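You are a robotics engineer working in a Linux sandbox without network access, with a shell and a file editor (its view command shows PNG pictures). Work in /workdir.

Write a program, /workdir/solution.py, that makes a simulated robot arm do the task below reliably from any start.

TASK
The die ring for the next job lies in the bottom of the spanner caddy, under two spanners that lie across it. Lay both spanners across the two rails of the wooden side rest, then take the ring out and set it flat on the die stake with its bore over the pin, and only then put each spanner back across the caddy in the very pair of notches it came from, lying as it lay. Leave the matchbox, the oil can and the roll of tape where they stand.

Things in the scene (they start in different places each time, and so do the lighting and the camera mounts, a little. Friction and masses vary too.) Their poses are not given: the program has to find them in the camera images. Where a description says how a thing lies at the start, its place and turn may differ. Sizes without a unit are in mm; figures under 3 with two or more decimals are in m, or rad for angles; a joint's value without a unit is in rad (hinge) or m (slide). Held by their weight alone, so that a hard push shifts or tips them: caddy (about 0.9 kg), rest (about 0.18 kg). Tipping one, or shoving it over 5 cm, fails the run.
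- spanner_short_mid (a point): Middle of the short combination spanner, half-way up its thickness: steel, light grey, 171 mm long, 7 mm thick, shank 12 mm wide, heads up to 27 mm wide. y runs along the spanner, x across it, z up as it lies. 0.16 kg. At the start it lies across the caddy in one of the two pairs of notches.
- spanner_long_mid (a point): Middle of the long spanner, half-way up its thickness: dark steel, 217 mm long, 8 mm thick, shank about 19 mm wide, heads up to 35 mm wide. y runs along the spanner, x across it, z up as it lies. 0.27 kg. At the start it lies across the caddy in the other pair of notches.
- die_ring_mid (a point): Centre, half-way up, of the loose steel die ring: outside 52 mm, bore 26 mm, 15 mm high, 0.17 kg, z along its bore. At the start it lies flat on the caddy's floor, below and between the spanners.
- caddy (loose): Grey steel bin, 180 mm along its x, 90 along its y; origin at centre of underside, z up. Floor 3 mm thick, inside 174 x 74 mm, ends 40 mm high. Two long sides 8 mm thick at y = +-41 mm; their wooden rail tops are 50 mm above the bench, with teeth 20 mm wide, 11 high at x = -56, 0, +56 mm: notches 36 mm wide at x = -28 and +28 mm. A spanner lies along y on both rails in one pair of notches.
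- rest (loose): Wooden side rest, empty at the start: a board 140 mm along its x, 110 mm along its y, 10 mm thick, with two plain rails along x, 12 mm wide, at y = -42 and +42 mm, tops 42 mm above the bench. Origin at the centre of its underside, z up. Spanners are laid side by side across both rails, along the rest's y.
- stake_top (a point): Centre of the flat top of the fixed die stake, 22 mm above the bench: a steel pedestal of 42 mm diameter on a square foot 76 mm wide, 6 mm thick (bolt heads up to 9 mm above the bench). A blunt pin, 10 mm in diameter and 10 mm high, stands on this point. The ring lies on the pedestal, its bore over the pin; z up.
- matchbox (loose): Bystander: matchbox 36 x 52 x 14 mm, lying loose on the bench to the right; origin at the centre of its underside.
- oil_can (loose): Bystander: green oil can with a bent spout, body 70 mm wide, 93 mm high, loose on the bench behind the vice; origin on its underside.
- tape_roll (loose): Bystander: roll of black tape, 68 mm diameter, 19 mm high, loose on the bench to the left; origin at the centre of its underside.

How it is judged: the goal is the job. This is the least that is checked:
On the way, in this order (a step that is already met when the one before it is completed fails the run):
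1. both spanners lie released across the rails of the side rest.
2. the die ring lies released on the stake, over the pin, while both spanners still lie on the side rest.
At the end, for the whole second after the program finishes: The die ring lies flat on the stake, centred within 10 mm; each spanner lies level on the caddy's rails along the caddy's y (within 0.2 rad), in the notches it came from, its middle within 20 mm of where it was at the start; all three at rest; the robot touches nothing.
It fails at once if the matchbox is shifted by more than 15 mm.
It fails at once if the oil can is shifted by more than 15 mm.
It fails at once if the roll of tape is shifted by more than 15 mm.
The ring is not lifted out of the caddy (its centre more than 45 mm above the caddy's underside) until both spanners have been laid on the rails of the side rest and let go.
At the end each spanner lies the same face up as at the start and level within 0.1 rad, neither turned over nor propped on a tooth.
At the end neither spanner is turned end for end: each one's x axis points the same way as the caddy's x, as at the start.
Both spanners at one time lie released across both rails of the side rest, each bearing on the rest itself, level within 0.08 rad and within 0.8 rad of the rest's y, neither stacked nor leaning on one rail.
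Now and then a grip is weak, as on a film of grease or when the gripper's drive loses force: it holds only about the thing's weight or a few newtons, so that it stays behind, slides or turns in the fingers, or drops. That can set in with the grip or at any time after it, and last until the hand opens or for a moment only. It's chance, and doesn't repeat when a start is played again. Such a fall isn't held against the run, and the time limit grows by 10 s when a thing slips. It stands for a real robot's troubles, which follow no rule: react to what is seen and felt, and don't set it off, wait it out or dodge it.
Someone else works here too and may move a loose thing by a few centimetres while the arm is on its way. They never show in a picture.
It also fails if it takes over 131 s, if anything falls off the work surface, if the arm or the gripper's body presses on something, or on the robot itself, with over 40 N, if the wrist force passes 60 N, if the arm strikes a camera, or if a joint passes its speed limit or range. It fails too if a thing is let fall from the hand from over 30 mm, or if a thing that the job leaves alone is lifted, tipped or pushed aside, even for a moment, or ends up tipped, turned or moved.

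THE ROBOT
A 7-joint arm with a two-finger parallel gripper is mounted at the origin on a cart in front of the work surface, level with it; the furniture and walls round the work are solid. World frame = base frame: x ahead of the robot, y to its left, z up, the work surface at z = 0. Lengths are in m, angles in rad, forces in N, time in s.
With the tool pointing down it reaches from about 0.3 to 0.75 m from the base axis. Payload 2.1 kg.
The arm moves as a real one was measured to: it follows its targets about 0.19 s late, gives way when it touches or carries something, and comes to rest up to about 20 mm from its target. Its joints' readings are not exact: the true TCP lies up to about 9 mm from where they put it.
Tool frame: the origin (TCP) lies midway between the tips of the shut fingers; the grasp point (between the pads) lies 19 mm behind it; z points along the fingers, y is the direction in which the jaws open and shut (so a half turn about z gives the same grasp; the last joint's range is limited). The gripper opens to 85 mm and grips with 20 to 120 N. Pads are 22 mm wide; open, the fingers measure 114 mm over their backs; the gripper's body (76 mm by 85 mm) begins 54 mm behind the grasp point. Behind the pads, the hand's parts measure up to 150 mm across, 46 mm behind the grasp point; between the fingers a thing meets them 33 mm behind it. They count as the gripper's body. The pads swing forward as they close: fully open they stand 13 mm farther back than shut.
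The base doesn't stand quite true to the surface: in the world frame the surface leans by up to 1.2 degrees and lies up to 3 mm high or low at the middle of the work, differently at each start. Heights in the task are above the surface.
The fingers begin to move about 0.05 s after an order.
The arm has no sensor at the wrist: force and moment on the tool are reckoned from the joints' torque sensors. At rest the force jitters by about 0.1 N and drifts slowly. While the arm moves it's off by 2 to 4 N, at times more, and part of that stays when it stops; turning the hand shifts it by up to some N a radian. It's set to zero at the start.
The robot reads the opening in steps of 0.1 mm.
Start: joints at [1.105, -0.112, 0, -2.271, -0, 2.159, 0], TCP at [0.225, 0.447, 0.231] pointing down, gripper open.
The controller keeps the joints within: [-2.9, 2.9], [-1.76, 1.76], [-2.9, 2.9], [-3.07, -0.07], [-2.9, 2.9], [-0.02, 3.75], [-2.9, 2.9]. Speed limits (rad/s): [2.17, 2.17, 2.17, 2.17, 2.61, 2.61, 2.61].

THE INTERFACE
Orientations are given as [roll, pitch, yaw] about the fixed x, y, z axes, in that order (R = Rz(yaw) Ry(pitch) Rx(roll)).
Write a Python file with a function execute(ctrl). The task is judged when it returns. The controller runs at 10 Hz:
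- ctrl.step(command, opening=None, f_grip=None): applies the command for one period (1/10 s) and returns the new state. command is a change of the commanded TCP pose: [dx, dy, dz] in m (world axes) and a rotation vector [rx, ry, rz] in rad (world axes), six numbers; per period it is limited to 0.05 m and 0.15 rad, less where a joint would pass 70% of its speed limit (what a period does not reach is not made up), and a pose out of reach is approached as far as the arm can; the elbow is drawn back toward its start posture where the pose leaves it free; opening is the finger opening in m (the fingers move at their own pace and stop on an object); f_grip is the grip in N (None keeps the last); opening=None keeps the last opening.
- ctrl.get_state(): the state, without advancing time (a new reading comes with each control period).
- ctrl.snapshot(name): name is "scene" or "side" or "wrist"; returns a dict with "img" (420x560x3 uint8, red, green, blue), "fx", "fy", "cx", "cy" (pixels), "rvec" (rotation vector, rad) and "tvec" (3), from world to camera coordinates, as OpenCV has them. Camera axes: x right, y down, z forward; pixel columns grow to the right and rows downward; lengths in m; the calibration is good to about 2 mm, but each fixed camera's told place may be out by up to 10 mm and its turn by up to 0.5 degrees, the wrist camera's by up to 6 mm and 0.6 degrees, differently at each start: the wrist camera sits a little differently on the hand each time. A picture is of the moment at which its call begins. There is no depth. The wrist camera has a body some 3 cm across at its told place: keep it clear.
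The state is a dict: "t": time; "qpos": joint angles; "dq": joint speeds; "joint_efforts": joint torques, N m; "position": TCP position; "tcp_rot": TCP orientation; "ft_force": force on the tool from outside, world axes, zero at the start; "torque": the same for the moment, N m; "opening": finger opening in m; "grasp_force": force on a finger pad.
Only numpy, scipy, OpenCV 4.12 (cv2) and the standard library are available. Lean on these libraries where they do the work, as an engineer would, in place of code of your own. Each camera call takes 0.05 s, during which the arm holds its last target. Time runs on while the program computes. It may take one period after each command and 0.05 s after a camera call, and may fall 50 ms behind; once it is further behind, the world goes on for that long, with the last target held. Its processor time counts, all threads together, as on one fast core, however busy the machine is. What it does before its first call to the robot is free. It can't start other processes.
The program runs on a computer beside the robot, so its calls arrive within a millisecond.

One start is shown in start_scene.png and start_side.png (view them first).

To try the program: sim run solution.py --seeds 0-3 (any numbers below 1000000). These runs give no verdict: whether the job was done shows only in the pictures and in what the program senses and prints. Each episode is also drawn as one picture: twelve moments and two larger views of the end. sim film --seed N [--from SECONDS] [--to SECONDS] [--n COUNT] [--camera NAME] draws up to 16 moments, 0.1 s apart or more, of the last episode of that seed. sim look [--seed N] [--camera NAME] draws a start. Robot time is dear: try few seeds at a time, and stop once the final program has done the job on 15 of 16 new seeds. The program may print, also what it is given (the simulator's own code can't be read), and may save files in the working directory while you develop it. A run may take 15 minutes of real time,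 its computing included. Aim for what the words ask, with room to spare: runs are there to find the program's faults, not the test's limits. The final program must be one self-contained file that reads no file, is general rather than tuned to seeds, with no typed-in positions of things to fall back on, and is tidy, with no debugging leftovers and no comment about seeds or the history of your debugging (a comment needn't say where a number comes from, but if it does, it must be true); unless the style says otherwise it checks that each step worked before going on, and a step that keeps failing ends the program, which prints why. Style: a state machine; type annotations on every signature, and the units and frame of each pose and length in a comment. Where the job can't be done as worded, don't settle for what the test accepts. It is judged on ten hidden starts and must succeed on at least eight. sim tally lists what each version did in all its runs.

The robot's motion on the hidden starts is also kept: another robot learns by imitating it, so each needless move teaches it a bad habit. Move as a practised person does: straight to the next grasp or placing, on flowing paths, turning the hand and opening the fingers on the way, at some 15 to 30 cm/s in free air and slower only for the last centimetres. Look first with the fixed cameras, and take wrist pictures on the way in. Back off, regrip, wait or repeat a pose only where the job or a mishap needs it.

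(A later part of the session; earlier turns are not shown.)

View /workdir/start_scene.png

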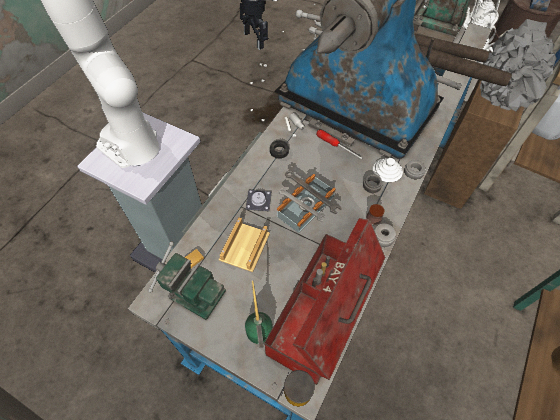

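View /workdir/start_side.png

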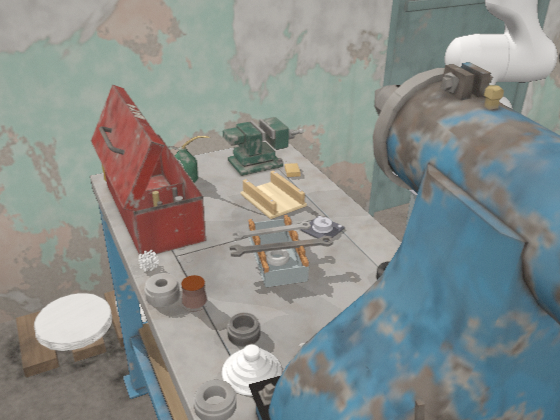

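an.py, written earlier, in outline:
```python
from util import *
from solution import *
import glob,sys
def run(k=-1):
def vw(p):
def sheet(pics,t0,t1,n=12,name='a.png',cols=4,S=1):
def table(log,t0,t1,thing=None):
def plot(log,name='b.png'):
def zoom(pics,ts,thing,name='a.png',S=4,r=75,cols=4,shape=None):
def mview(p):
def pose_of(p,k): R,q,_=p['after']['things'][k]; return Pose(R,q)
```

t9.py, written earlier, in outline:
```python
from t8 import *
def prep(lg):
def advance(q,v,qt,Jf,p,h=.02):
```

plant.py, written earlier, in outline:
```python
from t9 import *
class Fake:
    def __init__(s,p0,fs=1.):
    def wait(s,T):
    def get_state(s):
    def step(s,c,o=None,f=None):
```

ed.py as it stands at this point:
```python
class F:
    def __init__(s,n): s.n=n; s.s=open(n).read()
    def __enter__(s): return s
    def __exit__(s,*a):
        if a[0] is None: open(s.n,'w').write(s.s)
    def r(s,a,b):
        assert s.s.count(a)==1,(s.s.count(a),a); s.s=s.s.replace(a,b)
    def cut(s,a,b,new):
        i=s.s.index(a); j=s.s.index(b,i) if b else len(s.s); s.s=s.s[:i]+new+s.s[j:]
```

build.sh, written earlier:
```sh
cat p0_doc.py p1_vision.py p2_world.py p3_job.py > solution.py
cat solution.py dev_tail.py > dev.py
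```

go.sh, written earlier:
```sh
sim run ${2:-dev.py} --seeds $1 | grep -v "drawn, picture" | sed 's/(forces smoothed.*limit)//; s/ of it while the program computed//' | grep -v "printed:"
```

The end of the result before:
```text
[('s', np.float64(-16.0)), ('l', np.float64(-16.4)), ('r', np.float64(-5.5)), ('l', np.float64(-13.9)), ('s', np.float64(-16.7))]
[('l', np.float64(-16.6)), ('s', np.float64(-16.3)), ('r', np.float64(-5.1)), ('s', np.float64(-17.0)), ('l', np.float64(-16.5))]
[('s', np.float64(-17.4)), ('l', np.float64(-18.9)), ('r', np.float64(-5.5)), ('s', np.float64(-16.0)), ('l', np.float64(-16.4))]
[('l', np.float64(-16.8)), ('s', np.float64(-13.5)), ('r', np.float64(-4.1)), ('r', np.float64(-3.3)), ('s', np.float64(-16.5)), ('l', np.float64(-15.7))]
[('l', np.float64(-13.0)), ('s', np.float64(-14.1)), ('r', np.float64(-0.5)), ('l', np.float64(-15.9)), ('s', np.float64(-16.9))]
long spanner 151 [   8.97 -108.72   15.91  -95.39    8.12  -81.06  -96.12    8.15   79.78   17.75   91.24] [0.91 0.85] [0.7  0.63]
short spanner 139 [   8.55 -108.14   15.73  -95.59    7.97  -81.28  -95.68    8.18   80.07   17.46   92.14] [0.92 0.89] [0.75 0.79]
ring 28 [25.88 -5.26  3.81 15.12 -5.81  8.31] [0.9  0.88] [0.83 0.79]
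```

```bash
cd /workdir; python3 -c "
from an import *
for r in (-1,-5):
  log,pics,ev=run(r); t=[e[0] for e in ev if e[2]=='ring' and e[1]=='grip'][0]; table(log,t-.6,t+.6,'ring'); print()
log,pics,ev=run(-2); table(log,16.6,20.3)
t=[e[0] for e in ev if e[1]=='release'][0]; log,pics,ev=run(-3);t=[e[0] for e in ev if e[1]=='release'][3]; table(log,t-1.2,t+.2,'caddy')"
```

```text
14.07 reach [588.5 -22.8  61.6] [  3.2   1.6 -30.8] [ 2.2 -2.1  1.2] 74.0 0 [591.5 -21.2  12.6] 0.1
14.18 reach [587.4 -22.7  47. ] [  4.4   1.6 -32.9] [2.8 0.  1.9] 74.0 0 [591.5 -21.2  12.6] 0.2
14.28 reach [586.  -22.7  31.6] [  5.7   1.5 -23. ] [ 3.7 -1.5  1. ] 74.0 0 [591.5 -21.2  12.6] 0.3
14.38 reach [584.6 -22.7  17.4] [ 7.1  1.5 -8.8] [ 3.1 -0.5  0.6] 74.0 0 [591.5 -21.2  12.6] 0.4
14.47 reach [584.6 -22.7   8.9] [ 7.2  1.5 -0.3] [ 2.5 -2.1  0.5] 74.0 0 [591.5 -21.2  12.6] 0.5
14.57 reach [586.6 -22.8   7.3] [5.1 1.6 1.3] [ 1.5 -0.7 -0.2] 74.0 0 [591.5 -21.2  12.6] 0.6
14.68 grip [590.  -22.9   9.2] [ 1.8  1.7 -2. ] [ 1.7 -1.8 -0.8] 68.3 0 [591.5 -21.2  12.6] 0.8
14.78 grip [592.6 -22.9  10.9] [-0.9  1.7 -4.5] [ 1.  -2.5  1.4] 53.7 0 [591.5 -21.2  12.6] 0.8
14.88 grip [594.9 -22.9  12.7] [-3.1  1.7 -6.8] [ 2.  -0.2  0.5] 47.2 72 [591.5 -21.2  12.6] 0.9
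14.97 grip [594.8 -22.9  12.2] [-3.1  1.7 -6.6] [ 0.6 -1.1  3.6] 47.2 73 [591.5 -21.2  12.6] 1.0
15.07 carry [594.8 -22.9  12.2] [-3.1  1.7  2.2] [ 0.4 -1.2  3.5] 47.2 72 [591.5 -21.2  12.6] 1.1

14.21 reach [603.2 -57.9  81.5] [  2.6  -1.1 -30.5] [-1.6  1.   1.6] 74.0 0 [605.7 -59.   12.9] 0.2
14.36 reach [603.9 -60.7  60.3] [  0.9   1.5 -25.7] [-3.5  0.3  0.1] 74.0 0 [604.7 -59.2  12.7] 0.2
14.46 reach [603.5 -61.1  45.6] [  1.2   1.9 -29. ] [-3.   0.3  0.4] 74.0 0 [604.7 -59.2  12.7] 0.2
14.56 reach [602.8 -61.2  30.9] [  2.    2.  -23.4] [-1.9  1.1  1.4] 74.0 0 [604.7 -59.2  12.7] 0.3
14.66 reach [601.3 -60.7  17. ] [  3.4   1.4 -11.5] [-2.9 -0.2 -0. ] 74.0 0 [604.7 -59.2  12.7] 0.5
14.76 reach [599.7 -60.    7.6] [ 5.   0.8 -2.3] [-2.7  0.1 -0.1] 74.0 0 [604.7 -59.2  12.7] 0.6
14.86 grip [599.  -59.5   4.3] [5.7 0.3 1. ] [-2.3  1.   0.2] 68.3 0 [604.7 -59.2  12.7] 0.7
14.96 grip [600.5 -59.2   5.3] [ 4.3 -0.   0. ] [-3.5  0.2  0.7] 53.7 0 [604.7 -59.2  12.7] 0.8
15.06 grip [603.3 -59.3   7.4] [ 1.4  0.1 -2.1] [-3.3 -0.1 -2.8] 48.5 72 [604.7 -59.2  12.7] 0.8
15.16 grip [603.2 -59.1   7.2] [ 1.5 -0.1 -1.9] [-4.2 -1.  -2.5] 48.5 72 [604.7 -59.2  12.7] 1.0
15.26 carry [603.  -58.8   6.7] [ 1.7 -0.4  7.6] [-3.2 -0.5 -3.9] 48.5 72 [604.7 -59.2  12.7] 1.1

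16.68 grip [621.2 -11.9  10.3] [-1.6 -0.5 -3.8] [-1.3 -2.  -2.9] 47.8 72
16.78 grip [621.1 -11.8   9.7] [-1.4 -0.6 -3.3] [-2.5 -2.9 -2.9] 47.8 72
16.88 carry [620.9 -11.8   9.2] [-1.3 -0.6  6.2] [-2.7 -2.7 -2.9] 49.1 36
17.03 carry [619.3 -11.9  11.7] [ 0.3 -0.5 21.6] [-1.3 -2.1 -5.4] 49.5 26
17.13 put_b [619.  -11.9  19.5] [ 1.9  0.1 -9.6] [-2.2 -1.  -2.7] 46.4 0
17.23 put_b [622.7 -12.1  26.9] [ -1.6   0.3 -17.1] [-1.8 -1.   0.2] 30.8 0
17.33 put_b [623.  -12.1  24.4] [-0.3 -0.   2.5] [-2.4 -0.6  0.8] 28.7 0
17.43 put_b [622.2 -12.1  22.5] [ 0.4 -0.   4.4] [-0.9 -1.7 -0.7] 43.5 0
17.53 put_b [623.  -12.1  23.8] [-0.3 -0.   3. ] [-1.  -1.2 -1.2] 58.3 0
17.63 find [623.5 -12.1  24.9] [-0.8  0.  11.1] [-1.5 -2.  -1.4] 72.4 0
17.73 find [622.9 -12.1  27.8] [-0.2  0.  26.4] [-1.7 -1.1 -3. ] 74.0 0
17.83 find [621.4 -12.1  37.4] [ 1.3  0.  36.8] [-1.  -2.3 -3. ] 74.0 0
17.93 find [622.  -12.3  54.7] [ 0.6  0.1 39.5] [-2.6 -2.1 -3.5] 74.0 0
18.03 find [623.5 -12.4  76.4] [ 7.4 -0.7 34.4] [-1.5 -2.4 -1. ] 74.0 0
18.18 reach [629.1 -12.8 107.6] [ 1.2 -0.6 10.8] [-1.8 -0.2  0.8] 74.0 0
18.28 reach [633.5 -13.  119. ] [-12.9   0.4  -5.1] [-0.7 -0.9  0.6] 74.0 0
18.43 reach [630.7 -13.1 116.4] [-11.8  -0.2 -18. ] [-1.2 -1.3  2.5] 74.0 0
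18.53 reach [626.2 -13.9 105.9] [ -7.5   0.5 -26. ] [-0.9 -1.7  1. ] 74.0 0
18.68 reach [620.  -15.5  83.4] [ -1.6   2.4 -19.6] [-0.1 -1.9  1.2] 74.0 0
18.78 reach [617.6 -15.7  69.7] [  0.8   2.6 -24.5] [-0.9 -0.3  2.4] 74.0 0
18.93 reach [616.6 -15.5  50.8] [  1.6   3.5 -21.9] [-0.5 -2.3  1.7] 74.0 0
19.03 reach [615.4 -15.3  39.6] [  2.8   3.4 -26.2] [-2.  -1.8  0.7] 74.0 0
19.13 reach [614.4 -14.9  28.2] [  3.8   3.  -21.2] [-0.6 -1.5  0.6] 74.0 0
19.23 reach [614.  -14.9  17.2] [  4.1   2.9 -10.3] [-0.5 -1.3  0.1] 74.0 0
19.33 reach [614.7 -14.8  10. ] [ 3.5  2.9 -3.1] [-1.1 -1.7 -0.2] 74.0 0
19.43 reach [616.2 -14.8   7.6] [ 2.   2.9 -1.3] [-1.1 -1.5 -0.3] 74.0 0
19.53 grip [618.1 -14.7   8.4] [ 0.   2.8 -2.1] [-3.  -1.6 -0.6] 68.3 0
19.63 grip [619.6 -14.3   9.3] [-1.4  2.4 -3.1] [-3.8 -1.3  0.3] 53.7 0
19.73 grip [621.9 -14.   11.4] [-3.7  2.1 -5.1] [-1.5 -2.8 -2. ] 47.6 72
19.83 grip [621.6 -13.9  10.5] [-3.4  2.  -4.2] [-1.9 -1.7  0.4] 47.6 72
19.93 carry [621.7 -14.   10.5] [-3.5  2.   4.7] [-2.2 -1.8  0.6] 47.6 72
20.08 carry [620.1 -13.9  11.9] [-1.9  1.9 21.4] [-2.3 -2.6 -4.4] 47.6 72
20.18 carry [619.2 -13.9  17.5] [-1.   1.9 40.8] [-2.2 -1.2 -5.6] 47.6 72
23.34 carry [606.1 -15.4  97. ] [ 7.7 42.  -4.1] [ 1.3  3.8 -2.7] 11.0 68 [612.3  60.9   1.5] 0.1
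23.44 carry [606.4  12.8  96.5] [ 9.7 42.1 -6.6] [ 2.1  3.  -1.6] 11.0 68 [612.3  60.9   1.5] 0.2
23.59 carry [608.   50.3  92.1] [11.3 22.2 -5. ] [ 0.4  4.5 -2.6] 11.0 68 [615.6  60.6   3.2] 0.1
23.69 carry [611.3  68.   88.1] [10.3 17.5 -4.4] [ 0.2  3.4 -1.2] 11.0 68 [615.6  60.6   3.2] 0.2
23.84 carry [622.1  83.5  83.1] [ 2.8  6.4 -3.6] [-0.6  5.  -0.7] 11.0 68 [618.6  60.8   4.6] 0.1
23.94 carry [627.1  87.4  79.7] [ -1.9   3.  -17.4] [-0.6  4.2 -1. ] 11.0 68 [618.6  60.8   4.6] 0.2
24.09 carry [631.3  89.   68.3] [ -5.4   0.6 -16.5] [1.3 3.6 0.4] 11.0 68 [619.3  60.3   4.5] 0.1
24.19 carry [630.3  88.9  57.6] [ -4.4   0.7 -10.5] [2.1 5.  0.1] 11.0 68 [619.3  60.3   4.5] 0.2
24.34 carry [628.8  87.3  45.3] [-3.2  2.7 -2.2] [-0.2  4.8 -2.8] 11.0 68 [619.3  60.4   4.7] 0.1
24.44 carry [630.3  87.7  42.1] [-4.8  2.4 -3.7] [ 1.   3.8 -0.8] 11.0 68 [619.3  60.4   4.7] 0.2
24.54 carry [631.3  89.7  40.9] [-5.7  0.5 -6.6] [0.2 2.6 5.8] 11.0 69 [619.3  60.4   4.7] 0.3
24.64 relea [632.   91.2  40.5] [-0.7 -1.6  0.4] [1.6 3.6 1.3] 16.9 0 [619.3  60.4   4.7] 0.4
```

```bash
cd /workdir; cat > fit2.py <<'E'
from t9 import *
import itertools
N=16
def segs():
    S=[]
    for lg in [run(r)[0] for r in range(-7,0)]+[L]:
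        t,V,A,Q,QT,JF,JT=prep(lg); dq=np.array([n['dq'] for n in lg]); hold=np.array([{'l':2.7,'s':1.6,'r':1.7}[n['part'][0]] if n.get('holding') else 0 for n in lg])
        ok=np.array([n.get('state') not in('grip','release','put_back') and n['ft_force'][2]<4 for n in lg])
        for i in range(3,len(t)-N-1,7):
            if ok[i+1:i+N].all() and np.diff(t)[i-2:i+N].max()<.21: S.append([a[i-2:i+N] for a in (t,Q,QT,JF,JT,dq,hold)])
    return [np.array(x) for x in zip(*S)]
def mats(JF,p):
    JT=np.swapaxes(JF,-1,-2)
    K=np.diag(p[0:7])+JT*np.repeat(p[7:9],3)@JF; D=np.diag(p[9:16])+JT*np.repeat(p[16:18],3)@JF; M=p[25]*JT[...,:3]@JF[...,:3,:]+np.diag([p[29]]*4+[.05]*3)
    return K,D,M
mv=lambda A,x:(A@x[...,None])[...,0]
def adv(q,v,qt,JF,KDM,p,h,w):
    K,D,M=KDM; b=mv(K,qt-q)+mv(M,v)/h[...,0]-(p[26]+w)[:,None]*JF[:,2]; A=D+M/h+K*h
    for _ in range(4): v=np.linalg.solve(A+np.eye(7)*(p[18:25]/(np.abs(v)+3e-3))[:,None],b[...,None])[...,0]
    return q+v*h[...,0],v
def simu(S,p):
    t,Q,QT,JF,JT,dq,hold=S; q=Q[:,2].copy(); v=dq[:,2].copy(); out=[]
    for k in range(3,N+2):
        h=((t[:,k]-t[:,k-1])/4); KDM=mats(JF[:,k],p)
        for i in range(4):
            now=t[:,k-1]+(i+1)*h; qt=QT[:,k-3]+sum(np.clip((now-(t[:,j]-.1)-p[27])/p[28],0,1)[:,None]*(QT[:,j]-QT[:,j-1]) for j in (k-2,k-1,k))
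            q,v=adv(q,v,qt,JF[:,k],KDM,p,h[:,None,None],hold[:,k])
        e=mv(JT[:,k],q-Q[:,k]); out.append(e*[1,1,1,.2,.2,.2]); q=Q[:,k]+mv(PI[:,k],e)
    return np.array(out)
if __name__=='__main__':
  S=segs(); PI=np.linalg.pinv(S[4]); print(len(S[0]))
  p0=np.array([40,30,50,25,35,25,10,750,15,4,6,5,5,3,2,1,37,2,.5,1.5,.5,1.2,.5,.6,.5,5,4,.04,.1,.2])
  r=least_squares(lambda x:np.r_[simu(S,np.exp(x)*p0).ravel(),x*.003],np.zeros(len(p0)),diff_step=None,max_nfev=25,loss='soft_l1',f_scale=.002)
  p=np.exp(r.x)*p0; np.set_printoptions(precision=3); print(p,simu(S,p).std((0,1))*1e3); np.save('plant2.npy',p)
E
time OMP_NUM_THREADS=1 python3 fit2.py
```

```text
114
[ 42.1     0.861  35.966  33.87   49.14    8.04   17.294 422.935  29.176   3.869   1.22    4.123   6.276   3.582   0.308   1.509  33.782   3.354   0.933   0.937   0.615   1.108   1.299   0.554
   1.091   5.278   3.207   0.085   0.099   0.172] [1.337 1.15  0.911 0.608 0.781 0.535]

real	0m38.631s
user	0m38.339s
sys	0m0.189s
```

```bash
cd /workdir; cp plant2.npy plant2a.npy; sed -i 's/x\*.003\]/x*np.r_[[.1]*7,.003,.003,[.1]*7,[.003]*14]]/; s/loss=.soft_l1.,f_scale=.002/loss="linear"/' fit2.py; OMP_NUM_THREADS=1 python3 fit2.py
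cat > t16.py <<'E'
import plant
from plant import *
import fit2
P2=np.load('plant2.npy')
def use(name):
    Pp=np.load(name)
    def wait(s,T):
        p=Pp.copy(); p[18:25]*=s.p[5]/PAR[5]
        JF=jac(s.q,(fk(s.q)[0]@flat(0,0,.107)).p)[None]; KDM=fit2.mats(JF,p)
        for i in range(round(T/.025)):
            s.t+=.025; qt=s.h[0][1].copy()
            for (ta,a),(tb,b) in zip(s.h,s.h[1:]): qt+=np.clip((s.t-tb-p[27])/p[28],0,1)*(b-a)
            q,v=fit2.adv(s.q[None],s.v[None],qt[None],JF,KDM,p,np.full((1,1,1),.025),np.zeros(1)); s.q,s.v=q[0],v[0]
    Fake.wait=wait
class B(Arm):
    FF=1.;DF=1.;L0=.1;W=.005
    def friction_lead(self,travel):
        axes, points = joint_axes(self.joints)
        flange = np.hstack([np.cross(axes, points[-1] - points), axes]).T
        tcp = np.hstack([np.cross(axes, self.tool.p - points), axes @ turn([0, 0, self.actual[5]])]).T
        dq=np.linalg.pinv(tcp) @ travel
        self.sliding = np.clip(self.sliding + dq / self.W, -1, 1)
        K,D,M=fit2.mats(flange,P2)
        return tcp @ np.linalg.solve(K, self.FF*P2[18:25]*[1,1,0,1,.5,1,1]*self.sliding+self.DF*D@dq/self.period)-self.DF*self.L0*travel/self.period
if __name__=='__main__':
 for n in ('plant2a.npy','plant2.npy'):
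  use(n); trial(Arm)
  for kw in (dict(DF=0),dict(LAG=np.full(6,.17)),dict(LAG=np.full(6,.19)),dict(LAG=np.full(6,.21)),dict(LAG=np.full(6,.19),W=.0025),dict(LAG=np.full(6,.19),SINK=.11)):
    print({k:np.ravel(v)[0] for k,v in kw.items()},end=' '); trial(type('C',(B,),kw))
E
OMP_NUM_THREADS=1 python3 t16.py
```

```text
114
[ 40.338  23.88   49.767  26.738  36.5    21.969  10.417 566.482  43.329   4.024   5.818   5.062   5.254   2.975   1.935   0.976  43.647   4.892   1.191   1.463   1.045   1.089   1.017   0.864
   1.05    7.27    4.901   0.069   0.131   0.174] [1.406 1.288 1.379 0.672 0.828 0.704]
mean [2.7 1.2 1.2 1.4 1.  1.  0.8 1.8 5.9 5.2] max [ 3.1  4.3  3.3  3.2  2.2  3.8  2.5  3.  10.2 10.4]
{'DF': np.int64(0)} mean [2.7 1.7 1.1 2.1 0.9 0.9 0.8 1.5 4.5 5.4] max [3.1 3.2 3.1 3.5 2.3 3.4 2.1 3.4 9.2 8.5]
{'LAG': np.float64(0.17)} mean [2.9 2.8 5.4 2.5 2.1 1.6 0.7 3.4 3.2 7.9] max [ 3.6  6.8  8.4  4.4  5.6  3.7  2.4  7.3  7.6 13.4]
{'LAG': np.float64(0.19)} mean [2.7 1.4 2.7 1.2 1.8 1.4 0.8 5.6 2.7 4.9] max [3.1 6.1 5.2 4.1 4.8 3.4 2.3 7.7 6.9 7.4]
{'LAG': np.float64(0.21)} mean [2.7 1.5 1.1 1.1 1.3 1.1 0.9 5.  2.6 3.2] max [3.1 4.8 2.6 3.3 2.7 3.3 1.8 6.1 5.8 4.8]
{'LAG': np.float64(0.19), 'W': np.float64(0.0025)} mean [2.7 1.1 2.6 1.1 1.8 0.9 0.9 5.8 2.6 4.7] max [3.1 4.5 5.4 2.5 4.7 2.6 2.7 7.7 5.9 7.6]
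{'LAG': np.float64(0.19), 'SINK': np.float64(0.11)} mean [2.7 1.7 2.5 1.2 1.5 1.3 0.7 5.1 2.4 4.9] max [3.2 6.4 5.3 3.  3.9 3.8 1.6 6.3 5.6 7.4]
mean [2.7 1.2 1.2 1.8 0.9 0.6 0.5 0.8 6.5 5. ] max [ 3.2  3.9  3.6  2.9  2.2  2.5  1.8  1.5 11.3  8.5]
{'DF': np.int64(0)} mean [2.7 2.  1.  2.5 0.9 0.7 0.6 0.7 5.  5.1] max [3.2 3.  3.2 3.6 2.6 2.2 1.6 1.5 8.6 8.3]
{'LAG': np.float64(0.17)} mean [2.9 3.1 5.1 2.5 2.1 1.4 0.5 3.1 3.9 7.9] max [ 3.4  5.5  7.2  5.5  4.8  3.3  1.7  5.2  6.7 13.7]
{'LAG': np.float64(0.19)} mean [2.7 1.6 2.2 1.6 1.6 1.1 0.7 4.5 3.5 4.8] max [3.1 5.8 4.  3.6 3.5 2.6 2.  5.7 8.  8.1]
{'LAG': np.float64(0.21)} mean [2.7 0.9 1.2 1.3 1.3 0.7 0.9 3.2 3.3 2.8] max [3.1 4.8 3.1 3.  3.1 1.8 1.6 3.9 7.8 5. ]
{'LAG': np.float64(0.19), 'W': np.float64(0.0025)} mean [2.7 1.1 2.1 1.8 1.5 0.6 0.7 4.5 3.3 4.4] max [3.1 3.8 3.7 3.6 3.4 1.9 2.3 5.7 6.7 8.3]
{'LAG': np.float64(0.19), 'SINK': np.float64(0.11)} mean [2.7 2.  2.2 1.5 1.4 0.9 0.5 4.  3.6 4.7] max [3.2 6.2 4.4 3.4 2.8 2.7 1.4 5.2 7.2 8. ]
```

```bash
cd /workdir; python3 - <<'E'
from ed import F
with F('p1_vision.py') as f:
    f.r("circle(0, 0, 0.0248, 48), -RING_HEIGHT / 2, 0.004)","circle(0, 0, 0.0259, 48), -0.0053, 0.0038)")
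    f.r("circle(0, 0, 0.0149, 32)[::-1], -0.0065, RING_HEIGHT / 2)","circle(0, 0, 0.0151, 32)[::-1], -0.0058, 0.008)")
    f.r("[[8, -108.5], [15.3, -95], [8.2, -81], [8.2, 79], [17, 90.5], [14.5, 103],","[[8.8, -108.5], [15.85, -95.5], [8.05, -81.2], [8.05, 80], [17.6, 91.6], [14.5, 103],")
    f.r("circle(0, -95.5 * length / 217, 8 * length / 217, 20)","circle(0, -95.9 * length / 217, 8.15 * length / 217, 20)")
with F('p2_world.py') as f:
    f.r("            sink = max(self.approach_speed(z - floor - creep, self.SINK), self.approach_speed(z - floor, 0.035))","            sink = max(3.5 * (z - floor - creep), self.approach_speed(z - floor, 0.035))")
    f.r("self.sent = target + self.friction_lead(self.velocity * self.period)","self.sent = target + self.friction_lead(target - self.targets[-1][1])")
    f.r("np.array([0.035, 0.217, 0.008]), 0.018","np.array([0.035, 0.217, 0.008]), 0.017"); f.r("0.007]), 0.013","0.007]), 0.012")
    f.r("0.050, 0.074)","0.049, 0.074)")
with F('p3_job.py') as f:
    f.r("(goal - arm.reference) * 4.0, 0.0, GRIP_FORCE, touching=True)","(goal - arm.reference) * 4.0, 0.0, GRIP_FORCE, touching=arm.squeeze > 1.0)")
    f.r("creep=0.018","creep=0.010")
    f.r("self.grasp = part.pose.inv() @ self.view_tool\n","""seen = self.view_tool.inv() @ part.pose
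            # Depth and pitch are felt better than seen: they are taken from the picture only after a clear slip.
            known = self.grasp.inv()
            if abs(seen.p[2] - known.p[2]) < 0.003 and (known.inv() @ seen).tilt < 0.04:
                seen = Pose(known.R, np.array([*seen.p[:2], known.p[2]]))
            self.grasp = seen.inv()
""")
    f.r("slack = np.array([0.001, 0.003, 0.0015, 0.03, 0.005, 0.01])","slack = np.array([0.001, 0.003, 0.003, 0.06, 0.005, 0.01])")
    f.r("Depth and pitch are felt better than seen: they are","Depth and pitch are known best from the grip: they are")
    f.r("goal[2] < 0.006 + 0.003","goal[2] < 0.007 + 0.003")
E
sh build.sh; python3 -c "
from t16 import *
for n in ('plant2a.npy','plant2.npy'):
  use(n); trial(Arm); trial(Arm,fs=.7)"; sh go.sh 4-9
```

```text
mean [2.9 0.9 1.2 0.8 0.8 1.4 0.6 1.3 3.  3.8] max [3.5 2.7 2.4 2.9 2.1 3.5 1.7 2.7 6.9 8.7]
mean [2.8 1.  1.1 0.6 0.8 1.4 0.4 1.8 3.3 3.2] max [3.2 2.4 2.5 2.4 2.  3.3 1.3 3.  6.8 8.5]
mean [3.  1.  1.1 0.9 0.7 1.9 0.6 0.9 3.3 4.3] max [ 3.4  1.9  2.   1.9  1.7  3.5  1.8  2.   5.6 10.7]
mean [2.9 0.7 0.9 1.  0.8 2.2 0.6 1.2 3.7 3.2] max [3.3 2.  2.2 2.4 2.4 3.3 1.2 1.9 6.8 9.1]
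seed 4: ran (32.61 s, 0.31 s)
  peaks : {'wrist_N': 8.85, 'joint_speed': 0.37}
    DONE
    8s s g(-1 -15 0.00) d(0.1 0.9 0.1) spot(-44 0) | 13s l g(-3 -15 0.05) d(-3.5 0.7 1.5) spot(12 0) | 19s r g(-2 -6 0.00) d(-3.4 3.9 2.4) spot(0 0) | 25s s g(-2 -13 0.00) d(-0.9 0.4 -1.0) spot(-30 3) | 31s l g(-1 -13 0.05) d(-0.1 -0.6 -0.5) spot(28 -5)
    end [-0.6 -0.1 -1.5  1.  -3.7  5.7] mount [-0.5 -1.3  4.3] maxcpu 0.11
    runs/r1799219930173
seed 5: ran (31.48 s, 0.28 s)
  peaks : {'wrist_N': 9.57, 'joint_speed': 0.41}
    DONE
    7s l g(-13 -13 0.05) d(-2.9 0.4 1.6) spot(4 -21) | 12s s g(-1 -14 0.00) d(0.3 0.7 -0.0) spot(-52 0) | 18s r g(-2 -5 0.00) d(-0.7 -0.2 2.3) spot(0 0) | 24s l g(-7 -15 0.05) d(0.3 -0.4 -1.1) spot(-28 -5) | 29s s g(-2 -12 0.00) d(2.7 0.4 -1.2) spot(30 -4)
    end [-0.2 -0.   2.8  1.5  0.9  1.7] mount [-3.2 -2.7  3.1] maxcpu 0.10
    runs/r1799219925934
seed 6: stopped at 2.51 s: the arm or the gripper's body pressed on something with over 40 N (arm wrist2 on tailstock_c22) (2.51 s, 0.21 s)
  peaks : {'wrist_N': 3.34, 'joint_speed': 0.23}
seed 7: ran (34.38 s, 0.18 s)
  peaks : {'wrist_N': 8.66, 'joint_speed': 0.3}
    DONE
    7s l g(0 -13 0.00) d(-1.1 3.1 0.9) spot(-12 0) | 13s s g(-1 -13 0.00) d(1.2 0.8 0.2) spot(44 0) | 20s r g(-3 -5 0.00) d(0.8 3.9 1.6) spot(0 0) | 26s s g(-1 -13 0.00) d(0.2 0.6 -0.5) spot(29 0) | 32s l g(-2 -12 0.00) d(0.9 -0.6 -1.8) spot(-29 -1)
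    end [ 0.9 -0.1  0.4  1.2  0.2  6.7] mount [ 1.2  0.5 -0.2] maxcpu 0.12
    runs/r1799219951680
seed 8: ran (32.21 s, 0.21 s)
  peaks : {'wrist_N': 9.4, 'joint_speed': 0.37}; upsets: ['rest was moved 16 mm at 5.5 s']
    DONE
    7s l g(-1 -14 0.00) d(-0.7 -0.2 0.9) spot(12 0) | 13s s g(-3 -14 0.00) d(-0.9 -0.4 -0.1) spot(-44 0) | 19s r g(-1 -6 0.00) d(-1.0 3.7 2.0) spot(0 0) | 24s s g(-2 -12 0.00) d(-1.2 1.8 -0.9) spot(29 -3) | 30s l g(1 -13 0.04) d(-0.0 0.3 -0.1) spot(-28 -1)
    end [ 0.4  1.2 -0.4  2.8 -2.   6.5] mount [ 2.4  0.9 -0.6] maxcpu 0.14
    runs/r1799220018229
seed 9: ran (37.6 s, 0.15 s)
  peaks : {'wrist_N': 10.08, 'joint_speed': 0.35}; upsets: ['rest was moved 22 mm at 3.1 s']
    DONE
    7s s g(-1 -12 0.00) d(1.1 -0.0 0.9) spot(4 0) | 12s l g(-1 -13 0.00) d(-2.3 1.8 0.9) spot(-52 0) | 18s r g(-2 -5 0.00) d(1.7 -2.0 2.5) spot(0 0) | 30s s g(-2 -15 0.00) d(-1.7 2.7 -2.0) spot(-30 2) | 35s l g(-2 -14 0.05) d(-0.7 -2.9 -0.0) spot(27 -5)
    end [-0.7 -1.1 -2.4  2.7 -0.5  1.9] mount [ 0.8 -3.5 -0.3] maxcpu 0.12
    runs/r1799220104256
6 run
```

```bash
cd /workdir; python3 -c "
from an import *
for r in (-3,-2):
  log,pics,ev=run(r); t=[e[0] for e in ev if e[2]=='ring' and e[1]=='release'][0]; table(log,t-1,t+.8,'ring'); print(log[-1]['things']['stake'][1]*1e3)
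log,pics,ev=run(-1); print([(round(e[0],1),e[1]) for e in ev if 18<e[0]<31]); plot(log)"; sim film --seed 6 --from 1.9 --to 2.5 --n 4 --camera scene
```

View /workdir/b.png

```text
18.93 carry [ 443.1 -173.7   91.4] [ -6.3  -0.8 -19.8] [-1.5 -3.1 -1. ] 47.9 72 [ 454.  -171.3   99.9] 0.1
19.03 carry [ 439.7 -173.    86. ] [ -3.1  -1.4 -33.1] [ 1.2 -3.1 -0.1] 47.9 72 [ 454.  -171.3   99.9] 0.2
19.18 carry [ 437.2 -172.4   67.7] [ -0.3  -1.  -28.3] [-0.1 -1.8 -0.9] 47.9 72 [ 436.1 -172.5   91.9] 0.1
19.28 carry [ 436.2 -172.1   53.8] [  0.8  -1.3 -23.5] [-0.1 -1.9 -1.1] 47.9 72 [ 436.1 -172.5   91.9] 0.2
19.43 carry [ 434.  -170.8   35.5] [ 2.9 -1.8 -9.2] [ 0.6 -3.4 -2.2] 47.9 72 [ 432.6 -171.6   59.1] 0.4
19.53 carry [ 432.9 -170.3   28.2] [ 3.9 -2.3 -4.4] [-0.7 -2.2 -2. ] 47.9 72 [ 432.6 -171.6   59.1] 0.5
19.68 carry [ 435.5 -171.4   25. ] [ 1.4 -0.6 -5.2] [-2.5 -0.9  0.2] 47.9 72 [ 429.5 -169.8   33.5] 0.6
19.78 carry [ 438.2 -172.6   25.1] [-1.3  0.7 -9.9] [-1.  -2.1 -1.5] 47.9 72 [ 429.5 -169.8   33.5] 0.8
19.88 carry [ 440.5 -173.4   24.8] [ -3.6   1.5 -13.3] [-2.5 -1.5  5.3] 48.1 73 [ 429.5 -169.8   33.5] 0.8
19.98 relea [ 441.6 -173.9   24. ] [-1.2  0.4  0.8] [-1.9 -2.2  1.3] 53.8 0 [ 437.  -172.9   30.1] 0.9
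20.08 relea [ 441.4 -173.5   23.9] [-1.   0.1  0.8] [-0.8 -2.4  1. ] 68.3 0 [ 437.  -172.9   30.1] 1.1
20.18 check [ 443.5 -173.1   27.8] [-3.  -0.3  6.4] [ 0.1 -2.8 -0.2] 74.0 0 [ 437.  -172.9   30.1] 1.1
20.28 check [ 445. -173.   33.] [-4.5 -0.4 19.7] [ 1.  -2.4 -2.7] 74.0 0 [ 437.  -172.9   30.1] 1.2
20.38 check [ 445.5 -172.4   41.5] [-5.1 -1.1 31.2] [-1.2 -3.7 -1.9] 74.0 0 [ 437.  -172.9   30.1] 1.3
20.53 reach [ 446.6 -171.8   63.3] [-6.2 -1.7 24.9] [-0.6 -1.4 -0.3] 74.0 0 [ 439.5 -173.8   28.2] 0.2
20.63 reach [ 446.9 -171.4   78.1] [-0.9 10.5 23.1] [-0.4 -2.9 -1. ] 68.3 0 [ 439.5 -173.8   28.2] 0.2
[ 434.2 -172.1   -1.8]
18.51 carry [454.4 -84.4  85.7] [ -7.   -3.7 -18.2] [-1.2  5.2 -0.8] 48.3 72 [466.7 -72.2  95.1] 0.1
18.61 carry [450.4 -87.2  80.8] [ -3.4  -1.1 -32. ] [-1.1  5.2  0.6] 48.3 72 [466.7 -72.2  95.1] 0.2
18.76 carry [447.2 -87.6  63.1] [ -0.3   0.3 -25.9] [-2.3  4.9 -1.1] 48.3 72 [449.  -87.3  88. ] 0.1
18.86 carry [445.6 -88.1  49.9] [  1.3   0.9 -20.5] [-2.1  4.6 -1.2] 48.3 72 [449.  -87.3  88. ] 0.2
19.01 carry [443.  -87.7  33.5] [ 3.9  1.1 -8.2] [-1.3  4.6 -0.8] 48.3 72 [444.1 -88.2  56.1] 0.4
19.11 carry [442.3 -87.1  27.3] [ 4.6  0.6 -3.2] [-2.4  3.9 -0.7] 48.3 72 [444.1 -88.2  56.1] 0.5
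19.21 carry [444.2 -86.7  25.2] [ 2.7  0.2 -5.2] [-2.7  4.6 -1.2] 48.3 72 [444.1 -88.2  56.1] 0.6
19.31 carry [447.9 -86.6  25.3] [-1.   0.  -9.1] [-2.5  4.7 -1.3] 48.3 72 [444.1 -88.2  56.1] 0.7
19.41 carry [450.7 -86.6  25. ] [ -3.8   0.  -12.4] [-3.5  4.5  4.7] 48.3 73 [444.1 -88.2  56.1] 0.8
19.51 relea [452.2 -86.8  24.3] [-1.5  0.2  0.7] [-2.4  5.3  0.5] 54.2 0 [449.3 -86.7  31.2] 0.9
19.61 relea [452.  -86.6  24.4] [-1.3  0.   0.6] [-2.3  5.9 -0.7] 68.5 0 [449.3 -86.7  31.2] 1.0
19.71 check [453.6 -86.3  28.2] [-2.9 -0.2  5.9] [-3.4  5.3 -1.3] 74.0 0 [449.3 -86.7  31.2] 1.1
19.81 check [454.9 -86.3  33.3] [-4.2 -0.3 18.9] [-0.9  5.1 -3.6] 74.0 0 [449.3 -86.7  31.2] 1.2
19.91 check [455.1 -85.8  41.6] [-4.3 -0.8 30.6] [-1.6  4.1 -1.6] 74.0 0 [449.3 -86.7  31.2] 1.3
20.06 reach [455.8 -84.9  62.9] [ 2.8 -3.3 23.3] [-3.3  5.2 -1.6] 74.0 0 [451.9 -86.7  30.4] 0.1
20.16 reach [457.4 -84.4  77.2] [23.3 -8.3 20.1] [-3.8  4.8 -0.9] 68.3 0 [451.9 -86.7  30.4] 0.2
[445.8 -86.9   0.3]
[(18.1, 'check'), (18.4, 'choose'), (18.4, 'reach'), (21.4, 'grip'), (21.8, 'carry'), (30.3, 'release'), (30.5, 'check'), (30.8, 'choose'), (30.8, 'reach')]
picture: /workdir/pics/part_1_6.png
```

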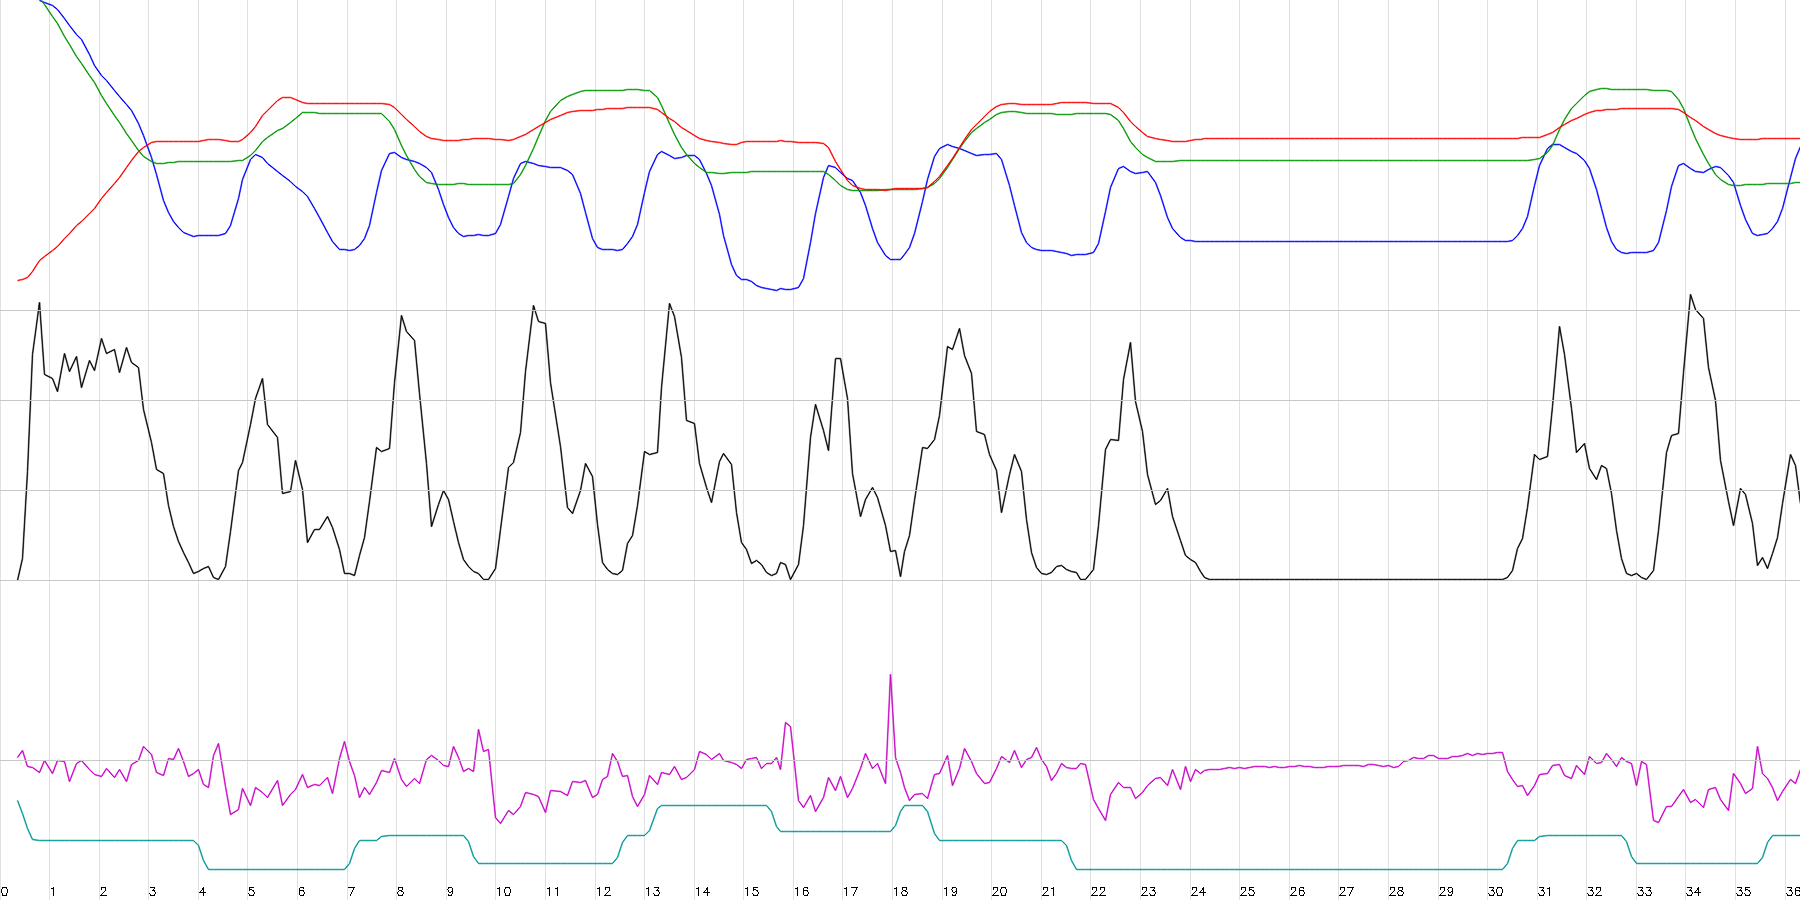

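```bash
cd /workdir; cat > t17.py <<'E'
from an import *
np.set_printoptions(precision=3)
X=[];Y=[]
for r in range(-5,0):
  log,pics,ev=run(r); t=np.array([n['t'] for n in log[:-1]]); ref=np.array([n['ref'] for n in log[1:]]); plain=ref-np.array([n['bias'] for n in log[:-1]])
  A=np.array([n['position'] for n in log[:-1]]); f=lambda a,tt:np.array([np.interp(tt+np.array([-.07,0,.07]),t,a[:,i]).mean() for i in range(3)])
  for k in range(12,len(t)):
    n=log[k]
    if n['state'] not in('reach','carry','check') or abs(n['ref'][2]-log[k+1]['ref'][2])<.001 and n['position'][2]<.06: continue
    Rm=turn([0,0,-np.arctan2(A[k,1],A[k,0])]); e=Rm@(A[k]-f(plain,t[k]-.21)); v=Rm@(f(ref,t[k]-.16)-f(ref,t[k]-.26))*10; a=Rm@(f(ref,t[k]-.11)-2*f(ref,t[k]-.21)+f(ref,t[k]-.31))*100
    X.append([*v,*a,np.tanh(v[0]/.01)*.01,np.tanh(v[1]/.01)*.01,np.tanh(v[2]/.01)*.01,v[2]*(A[k,0]-.55)*10,.01,.01*n['holding']]); Y.append(e)
X=np.array(X);Y=np.array(Y); w=np.linalg.lstsq(X,Y,rcond=None)[0]; print(w.T,Y.std(0)*1e3,(Y-X@w).std(0)*1e3)
E
python3 t17.py
```

View /workdir/pics/part_1_6.png

```text
[[-0.137 -0.001 -0.012  0.01  -0.001 -0.001 -0.052 -0.028  0.168 -0.001  0.123 -0.09 ]
 [ 0.001 -0.115 -0.001 -0.001  0.002 -0.001  0.053  0.141  0.036  0.001  0.028  0.001]
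 [ 0.007  0.    -0.13  -0.002 -0.     0.007  0.108  0.005  0.188  0.001 -0.259 -0.43 ]] [ 8.625 13.68   9.214] [1.941 2.556 2.356]
```

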